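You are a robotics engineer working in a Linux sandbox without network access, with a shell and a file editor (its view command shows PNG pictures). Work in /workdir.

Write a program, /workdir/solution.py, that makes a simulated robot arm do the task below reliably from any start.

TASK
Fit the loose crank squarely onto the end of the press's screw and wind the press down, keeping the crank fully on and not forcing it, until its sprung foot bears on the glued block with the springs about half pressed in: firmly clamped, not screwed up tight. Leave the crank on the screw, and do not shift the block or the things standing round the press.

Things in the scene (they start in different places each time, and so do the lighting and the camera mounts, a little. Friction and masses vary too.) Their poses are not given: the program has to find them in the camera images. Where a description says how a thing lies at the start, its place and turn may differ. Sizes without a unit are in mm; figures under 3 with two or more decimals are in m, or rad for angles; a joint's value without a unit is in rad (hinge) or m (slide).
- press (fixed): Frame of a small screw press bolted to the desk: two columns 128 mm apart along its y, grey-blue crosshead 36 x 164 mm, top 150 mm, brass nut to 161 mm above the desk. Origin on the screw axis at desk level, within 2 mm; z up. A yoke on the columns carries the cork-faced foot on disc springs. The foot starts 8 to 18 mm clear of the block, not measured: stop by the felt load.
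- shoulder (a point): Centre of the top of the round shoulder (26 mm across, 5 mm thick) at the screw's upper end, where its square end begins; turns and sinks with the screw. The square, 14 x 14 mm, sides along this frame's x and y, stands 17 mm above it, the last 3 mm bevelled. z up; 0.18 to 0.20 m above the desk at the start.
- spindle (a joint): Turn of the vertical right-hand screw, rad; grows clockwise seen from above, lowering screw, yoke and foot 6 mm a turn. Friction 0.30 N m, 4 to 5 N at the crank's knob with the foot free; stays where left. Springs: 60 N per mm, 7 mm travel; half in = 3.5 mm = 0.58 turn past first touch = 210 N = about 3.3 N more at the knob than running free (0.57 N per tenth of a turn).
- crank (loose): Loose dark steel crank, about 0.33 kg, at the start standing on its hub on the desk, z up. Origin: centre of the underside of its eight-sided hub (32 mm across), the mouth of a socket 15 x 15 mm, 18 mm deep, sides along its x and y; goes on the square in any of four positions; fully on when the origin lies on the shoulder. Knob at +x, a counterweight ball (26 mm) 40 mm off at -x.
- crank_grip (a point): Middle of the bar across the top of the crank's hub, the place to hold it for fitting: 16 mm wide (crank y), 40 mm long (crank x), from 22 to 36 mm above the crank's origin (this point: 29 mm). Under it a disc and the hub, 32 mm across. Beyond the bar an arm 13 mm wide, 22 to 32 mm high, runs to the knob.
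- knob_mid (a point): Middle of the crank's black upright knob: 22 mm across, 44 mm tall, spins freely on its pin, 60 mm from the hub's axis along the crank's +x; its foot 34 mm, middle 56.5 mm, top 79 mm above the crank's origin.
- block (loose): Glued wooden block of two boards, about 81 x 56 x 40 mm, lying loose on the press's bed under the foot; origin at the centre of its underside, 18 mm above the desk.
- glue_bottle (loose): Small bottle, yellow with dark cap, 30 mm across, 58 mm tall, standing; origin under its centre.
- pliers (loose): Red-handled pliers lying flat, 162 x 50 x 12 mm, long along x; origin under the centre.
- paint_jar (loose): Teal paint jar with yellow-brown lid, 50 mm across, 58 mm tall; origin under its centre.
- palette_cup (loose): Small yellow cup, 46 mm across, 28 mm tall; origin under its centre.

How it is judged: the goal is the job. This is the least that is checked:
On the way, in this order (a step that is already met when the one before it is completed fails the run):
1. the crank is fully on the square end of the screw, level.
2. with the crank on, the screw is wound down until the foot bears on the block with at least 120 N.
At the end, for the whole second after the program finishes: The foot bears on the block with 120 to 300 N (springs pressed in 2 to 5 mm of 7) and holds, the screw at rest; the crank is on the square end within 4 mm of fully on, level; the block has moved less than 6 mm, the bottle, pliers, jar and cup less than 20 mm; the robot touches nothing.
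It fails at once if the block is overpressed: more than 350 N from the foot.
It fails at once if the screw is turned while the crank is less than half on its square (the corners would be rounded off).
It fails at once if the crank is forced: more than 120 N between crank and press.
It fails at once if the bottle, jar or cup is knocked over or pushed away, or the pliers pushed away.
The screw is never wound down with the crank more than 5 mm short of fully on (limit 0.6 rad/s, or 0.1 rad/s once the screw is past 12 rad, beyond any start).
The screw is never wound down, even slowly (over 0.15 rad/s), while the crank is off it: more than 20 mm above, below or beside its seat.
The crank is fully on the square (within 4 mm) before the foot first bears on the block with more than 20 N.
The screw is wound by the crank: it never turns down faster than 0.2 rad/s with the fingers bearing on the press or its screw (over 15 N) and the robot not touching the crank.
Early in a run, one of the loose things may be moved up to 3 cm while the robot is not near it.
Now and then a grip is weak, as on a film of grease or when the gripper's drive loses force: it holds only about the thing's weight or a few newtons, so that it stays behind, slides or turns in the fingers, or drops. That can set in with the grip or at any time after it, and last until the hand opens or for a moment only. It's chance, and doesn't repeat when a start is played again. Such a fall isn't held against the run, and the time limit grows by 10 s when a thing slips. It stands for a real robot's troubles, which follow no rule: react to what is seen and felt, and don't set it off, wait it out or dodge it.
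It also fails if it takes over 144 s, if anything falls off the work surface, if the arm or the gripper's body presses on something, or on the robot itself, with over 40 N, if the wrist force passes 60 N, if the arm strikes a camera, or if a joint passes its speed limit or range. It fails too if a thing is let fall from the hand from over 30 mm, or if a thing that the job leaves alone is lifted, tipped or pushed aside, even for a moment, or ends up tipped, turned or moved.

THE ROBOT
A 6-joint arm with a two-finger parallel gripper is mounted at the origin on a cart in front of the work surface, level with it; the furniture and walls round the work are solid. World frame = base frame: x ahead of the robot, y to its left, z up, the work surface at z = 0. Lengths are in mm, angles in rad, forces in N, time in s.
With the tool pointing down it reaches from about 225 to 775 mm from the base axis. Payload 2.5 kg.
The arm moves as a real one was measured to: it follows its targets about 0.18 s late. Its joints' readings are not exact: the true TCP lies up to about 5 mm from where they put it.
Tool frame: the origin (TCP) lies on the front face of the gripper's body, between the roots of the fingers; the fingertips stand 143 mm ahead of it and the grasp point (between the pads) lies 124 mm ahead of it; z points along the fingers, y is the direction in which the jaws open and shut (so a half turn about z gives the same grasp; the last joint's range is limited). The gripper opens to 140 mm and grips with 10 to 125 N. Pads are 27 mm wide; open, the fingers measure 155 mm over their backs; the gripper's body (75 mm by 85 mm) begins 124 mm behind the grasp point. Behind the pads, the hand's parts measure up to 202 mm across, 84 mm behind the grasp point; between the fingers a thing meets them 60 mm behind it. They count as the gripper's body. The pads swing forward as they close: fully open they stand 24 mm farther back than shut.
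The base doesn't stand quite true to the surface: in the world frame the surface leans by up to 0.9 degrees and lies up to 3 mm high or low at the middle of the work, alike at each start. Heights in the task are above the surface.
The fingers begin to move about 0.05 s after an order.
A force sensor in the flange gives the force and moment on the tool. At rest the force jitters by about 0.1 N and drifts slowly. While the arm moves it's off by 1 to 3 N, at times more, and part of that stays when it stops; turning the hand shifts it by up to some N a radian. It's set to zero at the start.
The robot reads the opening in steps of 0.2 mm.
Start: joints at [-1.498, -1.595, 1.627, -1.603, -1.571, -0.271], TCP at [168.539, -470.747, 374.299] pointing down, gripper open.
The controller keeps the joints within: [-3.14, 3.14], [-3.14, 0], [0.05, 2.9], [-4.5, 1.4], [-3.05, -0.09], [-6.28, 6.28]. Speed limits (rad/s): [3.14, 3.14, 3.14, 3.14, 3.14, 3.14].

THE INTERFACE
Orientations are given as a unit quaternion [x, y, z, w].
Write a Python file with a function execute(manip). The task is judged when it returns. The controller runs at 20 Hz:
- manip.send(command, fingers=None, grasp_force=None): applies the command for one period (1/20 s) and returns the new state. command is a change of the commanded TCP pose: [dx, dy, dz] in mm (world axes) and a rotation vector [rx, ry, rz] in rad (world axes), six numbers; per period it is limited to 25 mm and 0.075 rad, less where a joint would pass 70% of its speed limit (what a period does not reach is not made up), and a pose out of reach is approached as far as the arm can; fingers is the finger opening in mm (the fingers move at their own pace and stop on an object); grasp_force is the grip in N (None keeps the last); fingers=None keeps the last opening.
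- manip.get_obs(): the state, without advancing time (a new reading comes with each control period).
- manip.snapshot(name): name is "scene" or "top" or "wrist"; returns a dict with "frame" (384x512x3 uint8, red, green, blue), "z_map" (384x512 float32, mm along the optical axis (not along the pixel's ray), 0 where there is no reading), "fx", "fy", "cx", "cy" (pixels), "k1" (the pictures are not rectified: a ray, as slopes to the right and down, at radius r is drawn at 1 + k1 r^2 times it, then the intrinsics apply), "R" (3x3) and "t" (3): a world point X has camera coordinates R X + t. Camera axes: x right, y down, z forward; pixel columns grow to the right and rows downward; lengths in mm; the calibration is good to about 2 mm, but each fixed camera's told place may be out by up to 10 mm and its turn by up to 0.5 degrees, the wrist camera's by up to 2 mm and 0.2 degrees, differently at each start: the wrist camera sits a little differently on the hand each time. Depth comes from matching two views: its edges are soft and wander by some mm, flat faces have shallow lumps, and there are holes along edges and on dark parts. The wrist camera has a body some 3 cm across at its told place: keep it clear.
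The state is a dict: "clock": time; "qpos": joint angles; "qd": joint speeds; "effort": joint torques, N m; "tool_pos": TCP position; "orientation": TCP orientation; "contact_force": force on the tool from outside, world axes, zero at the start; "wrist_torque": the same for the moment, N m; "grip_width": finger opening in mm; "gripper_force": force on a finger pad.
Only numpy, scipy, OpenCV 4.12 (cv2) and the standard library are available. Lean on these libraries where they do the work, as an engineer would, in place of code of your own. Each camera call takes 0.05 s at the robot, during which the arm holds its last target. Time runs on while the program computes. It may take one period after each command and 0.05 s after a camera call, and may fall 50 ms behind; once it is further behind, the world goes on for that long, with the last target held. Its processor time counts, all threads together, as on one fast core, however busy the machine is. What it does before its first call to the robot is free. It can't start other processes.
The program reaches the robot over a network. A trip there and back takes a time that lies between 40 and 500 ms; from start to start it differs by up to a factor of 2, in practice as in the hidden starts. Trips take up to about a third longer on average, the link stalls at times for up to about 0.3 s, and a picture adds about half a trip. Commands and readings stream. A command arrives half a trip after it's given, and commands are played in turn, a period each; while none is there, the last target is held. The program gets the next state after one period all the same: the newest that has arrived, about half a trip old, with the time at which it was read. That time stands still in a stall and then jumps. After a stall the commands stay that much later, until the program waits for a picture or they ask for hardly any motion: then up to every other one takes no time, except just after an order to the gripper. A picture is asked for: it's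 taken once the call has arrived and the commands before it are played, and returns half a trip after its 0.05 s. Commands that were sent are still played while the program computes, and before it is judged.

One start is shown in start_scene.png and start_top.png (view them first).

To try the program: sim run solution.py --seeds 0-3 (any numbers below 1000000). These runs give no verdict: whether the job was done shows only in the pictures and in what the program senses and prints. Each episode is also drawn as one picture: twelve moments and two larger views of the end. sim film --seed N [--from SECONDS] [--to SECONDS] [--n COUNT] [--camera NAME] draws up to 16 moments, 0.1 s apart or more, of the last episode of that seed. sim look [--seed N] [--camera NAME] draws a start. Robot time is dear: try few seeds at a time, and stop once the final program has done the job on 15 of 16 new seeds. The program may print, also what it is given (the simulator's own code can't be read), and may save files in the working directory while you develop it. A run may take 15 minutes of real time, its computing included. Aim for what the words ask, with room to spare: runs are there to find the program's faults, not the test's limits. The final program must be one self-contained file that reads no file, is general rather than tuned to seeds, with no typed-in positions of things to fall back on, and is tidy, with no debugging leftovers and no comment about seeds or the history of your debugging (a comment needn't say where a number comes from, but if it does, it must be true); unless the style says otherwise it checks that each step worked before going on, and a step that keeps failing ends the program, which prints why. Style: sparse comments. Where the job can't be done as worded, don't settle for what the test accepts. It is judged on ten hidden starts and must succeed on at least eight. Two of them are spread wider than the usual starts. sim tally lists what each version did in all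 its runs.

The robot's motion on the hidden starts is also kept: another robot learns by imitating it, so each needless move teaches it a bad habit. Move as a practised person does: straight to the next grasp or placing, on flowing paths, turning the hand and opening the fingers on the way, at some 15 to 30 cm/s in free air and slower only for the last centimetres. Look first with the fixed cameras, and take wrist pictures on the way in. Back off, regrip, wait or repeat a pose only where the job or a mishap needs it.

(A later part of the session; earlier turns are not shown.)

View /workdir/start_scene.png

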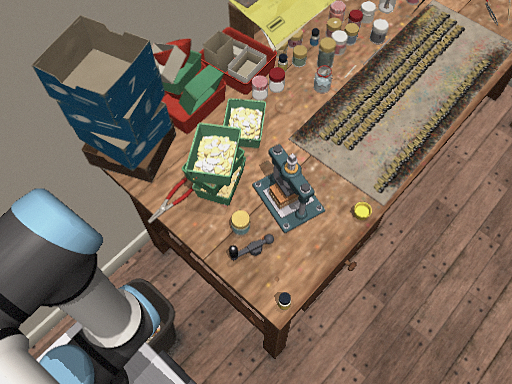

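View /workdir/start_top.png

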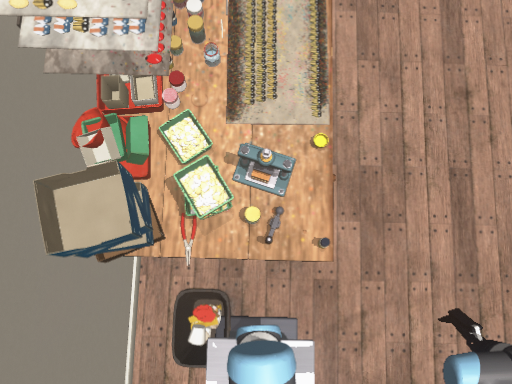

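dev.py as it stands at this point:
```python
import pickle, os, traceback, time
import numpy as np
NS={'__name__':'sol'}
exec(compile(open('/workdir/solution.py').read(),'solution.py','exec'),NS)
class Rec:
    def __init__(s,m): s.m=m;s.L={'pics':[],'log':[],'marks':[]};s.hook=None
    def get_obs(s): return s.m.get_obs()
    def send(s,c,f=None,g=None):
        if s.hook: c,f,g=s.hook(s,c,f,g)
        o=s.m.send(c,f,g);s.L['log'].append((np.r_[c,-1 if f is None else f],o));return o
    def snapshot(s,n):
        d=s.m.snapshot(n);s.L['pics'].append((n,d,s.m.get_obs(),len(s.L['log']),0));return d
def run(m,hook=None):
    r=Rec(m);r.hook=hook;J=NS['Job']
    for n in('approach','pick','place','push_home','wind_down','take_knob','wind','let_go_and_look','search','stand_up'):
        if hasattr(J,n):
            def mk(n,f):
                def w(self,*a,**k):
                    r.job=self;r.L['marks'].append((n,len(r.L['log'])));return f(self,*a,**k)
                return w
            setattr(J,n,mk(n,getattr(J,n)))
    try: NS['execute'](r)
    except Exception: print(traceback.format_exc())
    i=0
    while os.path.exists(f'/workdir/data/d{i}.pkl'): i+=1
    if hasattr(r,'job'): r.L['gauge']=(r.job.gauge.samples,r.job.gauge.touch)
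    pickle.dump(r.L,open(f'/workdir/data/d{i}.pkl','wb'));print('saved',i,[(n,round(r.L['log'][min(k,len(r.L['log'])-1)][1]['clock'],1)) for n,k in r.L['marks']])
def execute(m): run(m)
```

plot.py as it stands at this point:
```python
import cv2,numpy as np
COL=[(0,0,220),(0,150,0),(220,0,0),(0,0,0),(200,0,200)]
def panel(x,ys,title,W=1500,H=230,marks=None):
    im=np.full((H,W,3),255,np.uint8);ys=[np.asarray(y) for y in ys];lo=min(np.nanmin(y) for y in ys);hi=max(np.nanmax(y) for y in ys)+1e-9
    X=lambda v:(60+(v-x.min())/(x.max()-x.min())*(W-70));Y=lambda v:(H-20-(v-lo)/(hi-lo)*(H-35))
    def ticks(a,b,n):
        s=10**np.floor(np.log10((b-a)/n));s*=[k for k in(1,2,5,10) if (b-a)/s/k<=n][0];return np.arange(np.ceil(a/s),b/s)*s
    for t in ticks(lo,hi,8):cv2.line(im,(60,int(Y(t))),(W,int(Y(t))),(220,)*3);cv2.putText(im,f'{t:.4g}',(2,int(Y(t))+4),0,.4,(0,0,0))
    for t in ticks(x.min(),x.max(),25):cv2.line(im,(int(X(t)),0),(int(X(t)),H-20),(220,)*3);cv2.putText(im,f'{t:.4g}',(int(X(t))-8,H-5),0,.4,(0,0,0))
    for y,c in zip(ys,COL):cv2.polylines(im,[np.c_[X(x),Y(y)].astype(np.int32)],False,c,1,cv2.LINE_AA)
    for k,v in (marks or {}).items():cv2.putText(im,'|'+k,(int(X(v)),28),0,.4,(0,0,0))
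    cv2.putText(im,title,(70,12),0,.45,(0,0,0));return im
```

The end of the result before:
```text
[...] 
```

```bash
cd /workdir; sim run dev.py --seeds 1-4
```

```text
seed 1: ran (29.72 s, 0.33 s of it while the program computed)
  peaks (forces smoothed over 0.04 s; joint_speed as a share of its limit): {'wrist_N': 16.03, 'joint_speed': 0.24}
  printed:
    crank [ 468.1 -151.5   -1.9] -138.5 0.98 [ 0.8 -0.1  0. ]
    held [  0.  -0. 168.] [ -0.81   0.32 169.11] [-0.   -0.04 -0.  ] screw [682.7 -14.1 194.1] -44.9 [ 10.7 -10.1 200.3]
    seat 0.16 [ 0.04 -0.66  0.  ]
    seen [-0.9 -0.6  0.3] -0.1393307271678239
    clamped 0.57 turn past first touch, 3.2 N more at the knob than running free
    saved 1 [('approach', 0.7), ('pick', 3.9), ('place', 6.0), ('push_home', 8.7), ('wind_down', 13.1), ('take_knob', 13.3), ('wind', 14.2), ('let_go_and_look', 26.0)]
seed 2: ran (29.74 s, 0.37 s of it while the program computed)
  peaks (forces smoothed over 0.04 s; joint_speed as a share of its limit): {'wrist_N': 11.89, 'joint_speed': 0.23}
  printed:
    crank [485.9  78.1  -0.8] 175.3 0.98 [0.45 1.6  0.  ]
    held [  0.  -0. 168.] [  0.49   0.25 168.89] [-0.   -0.07 -0.  ] screw [675.1 -68.5 190.5] -22.2 [ -0.8  -4.4 180.3]
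    seat 0.13 [-0.52  0.    0.  ]
    seen [-0.6  0.5  0.3] -0.09038297794209527
    clamped 0.57 turn past first touch, 2.9 N more at the knob than running free
    saved 2 [('approach', 0.8), ('pick', 4.7), ('place', 6.9), ('push_home', 9.6), ('wind_down', 14.3), ('take_knob', 14.5), ('wind', 15.5), ('let_go_and_look', 25.7)]
seed 3: ran (30.05 s, 0.38 s of it while the program computed)
  peaks (forces smoothed over 0.04 s; joint_speed as a share of its limit): {'wrist_N': 21.54, 'joint_speed': 0.32}
  printed:
    crank [520.5 -57.8  -1.1] -72.1 0.96 [1.65 1.25 0.  ]
    held [ -0.  -0. 168.] [  0.67  -0.5  168.86] [ 0.   -0.02 -0.  ] screw [629.6 -84.3 191.7] -2.0 [  5.6   7.7 190.2]
    seat 0.67 [-0.53 -0.15  0.  ]
    seen [-0.7 -0.6  0.6] -0.17904996536889684
    clamped 0.56 turn past first touch, 3.1 N more at the knob than running free
    saved 0 [('approach', 0.8), ('pick', 4.5), ('place', 6.7), ('push_home', 9.3), ('wind_down', 13.9), ('take_knob', 14.0), ('wind', 14.9), ('let_go_and_look', 25.9)]
seed 4: ran (29.9 s, 0.33 s of it while the program computed)
  peaks (forces smoothed over 0.04 s; joint_speed as a share of its limit): {'wrist_N': 18.19, 'joint_speed': 0.22}
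  printed:
    crank [519.8 -60.4  -4.2] 142.0 0.97 [2.25 1.4  0.  ]
    held [ -0.  -0. 168.] [ -0.41  -0.28 169.12] [-0.    0.02  0.  ] screw [674.3 -10.9 190.5] -21.6 [ 10.4  -3.  201.1]
    seat 0.76 [-0.01 -0.31  0.  ]
    seen [-0.7 -0.6  0.7] -0.09163330487049137
    clamped 0.56 turn past first touch, 3.0 N more at the knob than running free
    saved 3 [('approach', 0.8), ('pick', 4.5), ('place', 6.5), ('push_home', 9.1), ('wind_down', 13.8), ('take_knob', 13.9), ('wind', 15.0), ('let_go_and_look', 26.3)]
seed 1 drawn, picture: /workdir/pics/film_8_1.png
seed 2 drawn, picture: /workdir/pics/film_8_2.png
seed 3 drawn, picture: /workdir/pics/film_8_3.png
seed 4 drawn, picture: /workdir/pics/film_8_4.png
4 run
```

```bash
cd /workdir; cat > v10.py <<'E'
from plot import *
import pickle,sys
ims=[]
for i in sys.argv[1:]:
    L=pickle.load(open(f'data/d{i}.pkl','rb'))
    g=lambda k:np.array([o[k] for _,o in L['log']]);C=np.array([c for c,_ in L['log']])
    t,P,F,T,Wd,GF=[g(k) for k in('clock','tool_pos','contact_force','wrist_torque','grip_width','gripper_force')]
    mk={f'{k[:7]}'+' '*j:t[min(v,len(t)-1)] for j,(k,v) in enumerate(L['marks'])}
    u=np.r_[True,np.diff(t)>0];v=np.linalg.norm(np.gradient(P[u],t[u],axis=0),axis=1)
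    ims+=[panel(t,F.T,f'F {i}',marks=mk,H=200),panel(t[u],[v,np.minimum(Wd,60)[u],GF[u]],'v,w,gf',H=150)]
    if L['gauge'][0]:
        s=np.array(L['gauge'][0]);ims+=[panel(s[:,0],[s[:,1]],f'load touch {L["gauge"][1]}',H=130)]
cv2.imwrite('pics/a.png',np.vstack(ims))
E
python3 v10.py 0 1 2 3
```

View /workdir/pics/a.png

View /workdir/pics/film_8_3.png

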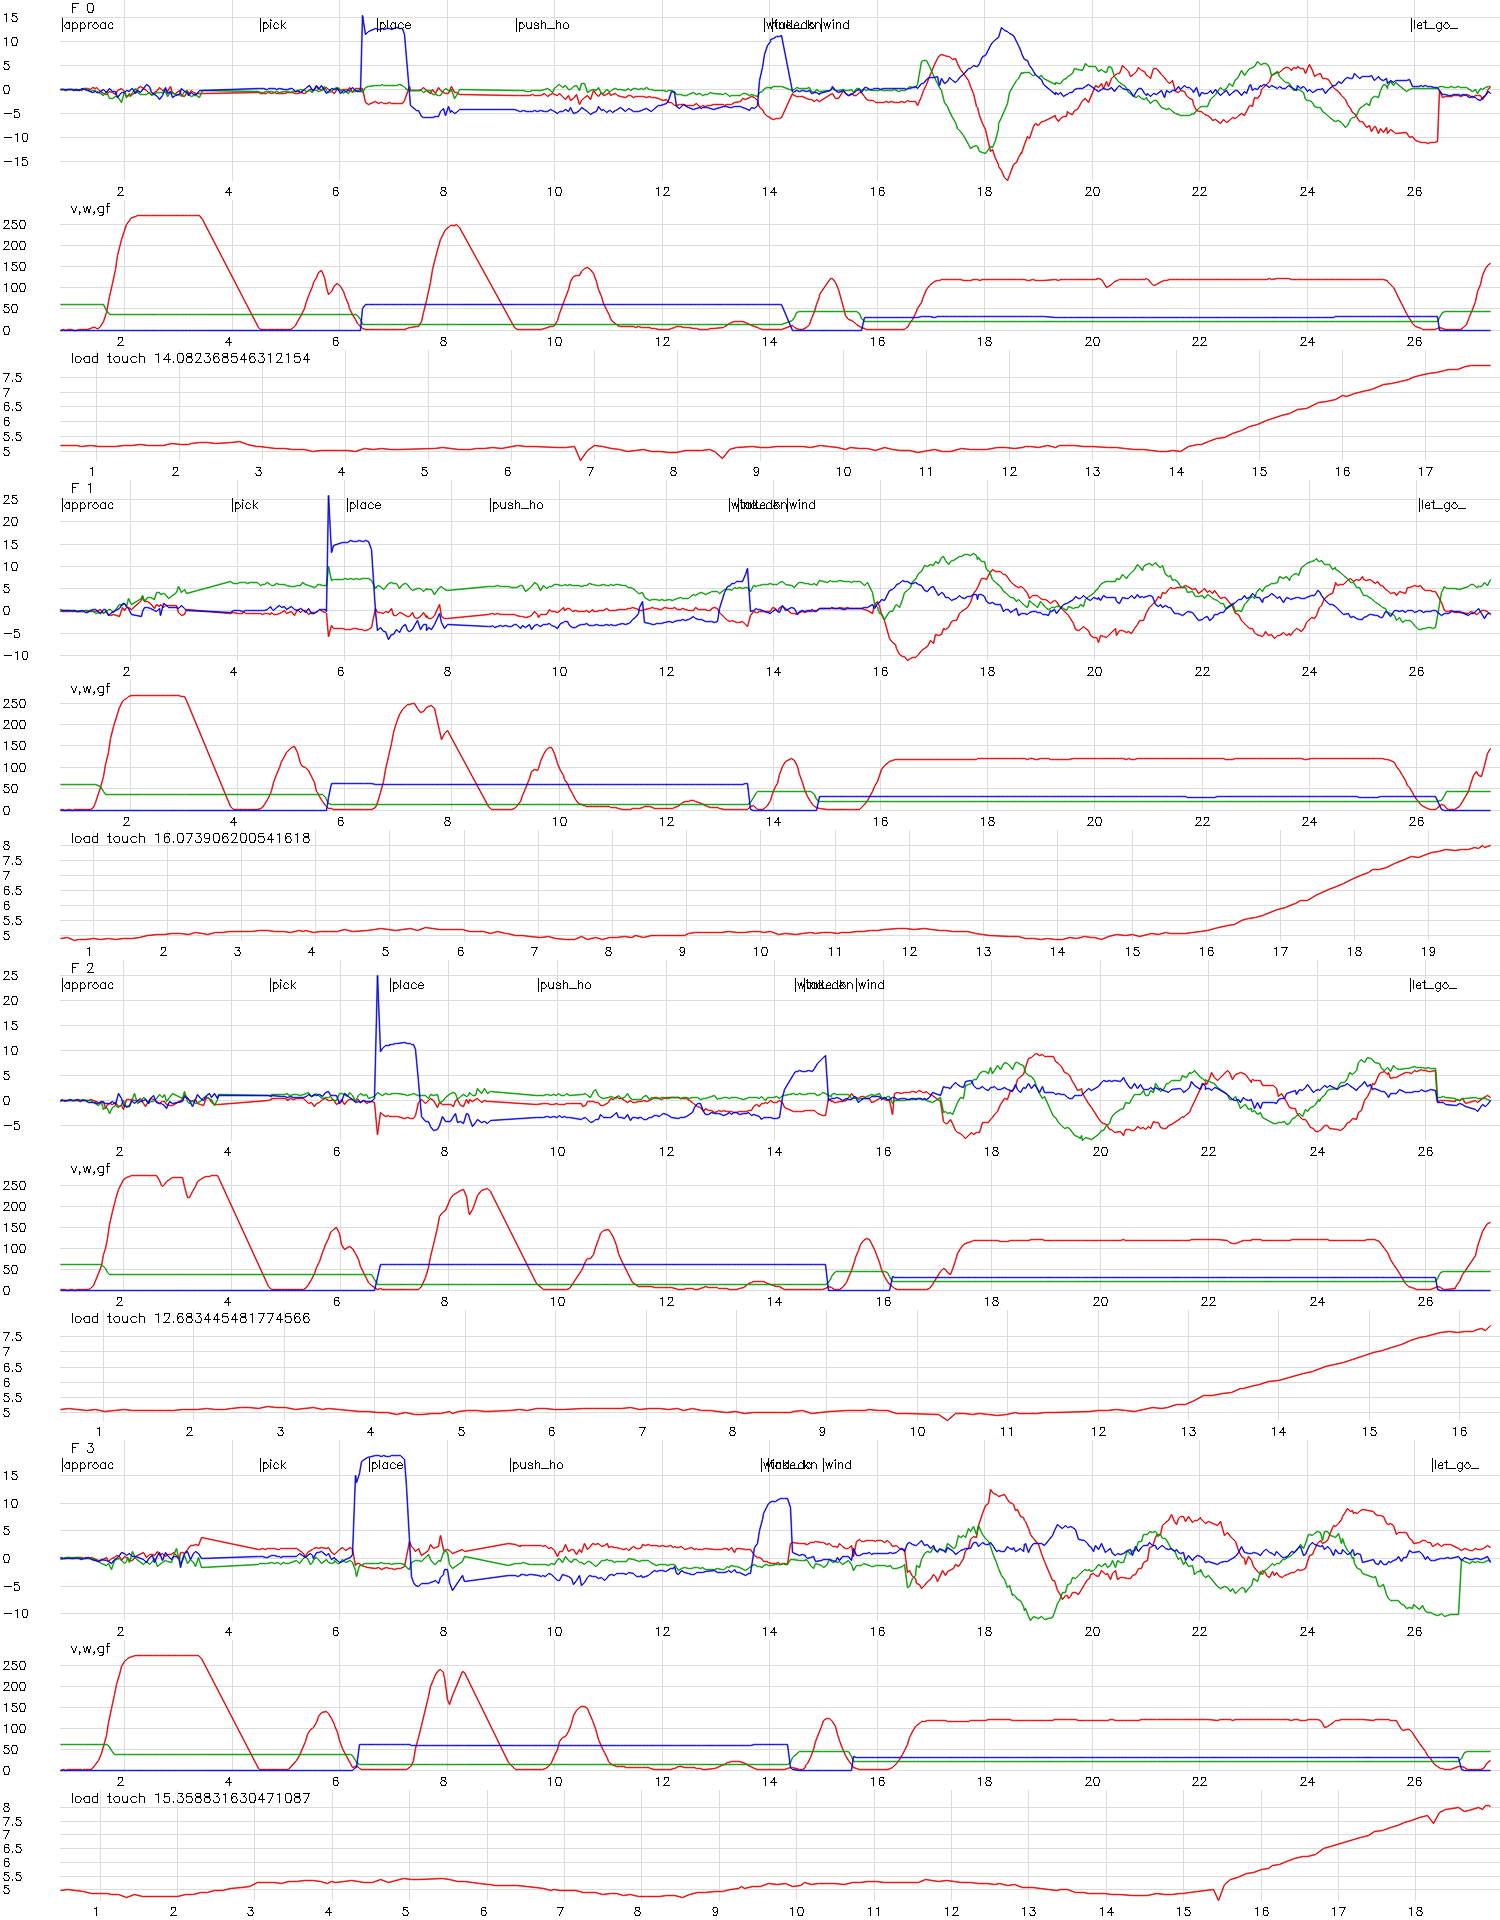

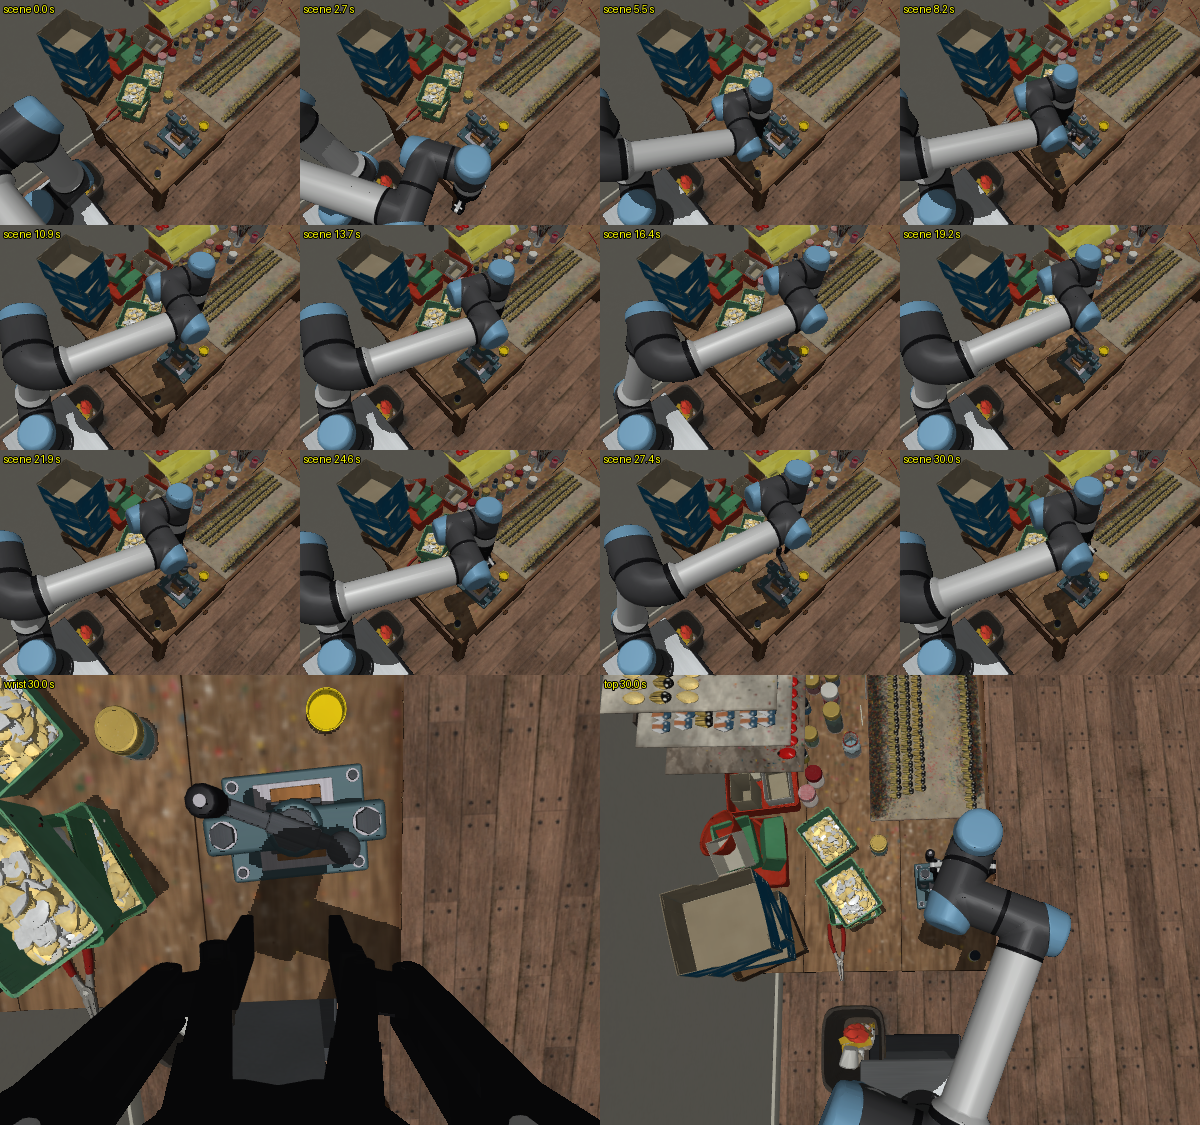

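```bash
cd /workdir; cat > v11.py <<'E'
from plot import *
import pickle,sys
from scipy.spatial.transform import Rotation as Rot
ims=[]
for i in sys.argv[1:]:
    L=pickle.load(open(f'data/d{i}.pkl','rb'));M=dict(L['marks'][::-1])
    g=lambda k:np.array([o[k] for _,o in L['log']])
    t,P,F,T=[g(k) for k in('clock','tool_pos','contact_force','wrist_torque')]
    s=slice(M['wind']+14,M['let_go_and_look']);p=P[s];c=np.linalg.lstsq(np.c_[2*p[60:,:2],np.ones(len(p)-60)],(p[60:,:2]**2).sum(1),rcond=None)[0]
    d=p[:,:2]-c[:2];r=np.linalg.norm(d,axis=1);th=-np.unwrap(np.arctan2(d[:,1],d[:,0]));th-=th[0];sp=d/r[:,None];tg=np.c_[sp[:,1],-sp[:,0]]
    Rm=Rot.from_quat(L['log'][M['wind']+14][1]['orientation']);print(i,'final centre - insertion pos (tool)',Rm.inv().apply(np.r_[c[:2]-P[M['wind_down']][:2],0]).round(2),'r',np.sqrt(c[2]+c[:2]@c[:2]).round(2),'start',Rm.inv().apply(np.r_[d[0],0]).round(2))
    ims+=[panel(th,[(T[s,:2]*tg).sum(1)/.336,(r-60)*5,F[s,2]-F[s,2][0]],f'{i} outward, 5(r-60), up',H=220)]
cv2.imwrite('pics/a.png',np.vstack(ims))
E
python3 v11.py 0 1 2 3
```

View /workdir/pics/a.png

```text
0 final centre - insertion pos (tool) [-0.18  0.36 -0.  ] r 60.15 start [60.32 -0.75  0.33]
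1 final centre - insertion pos (tool) [-0.48  0.3  -0.  ] r 60.04 start [-59.91   0.07  -0.18]
2 final centre - insertion pos (tool) [ 1.07  0.38 -0.  ] r 59.97 start [-5.967e+01 -9.000e-02 -4.000e-02]
3 final centre - insertion pos (tool) [-0.23  0.35 -0.  ] r 60.02 start [-5.991e+01 -5.900e-01 -1.000e-02]
```

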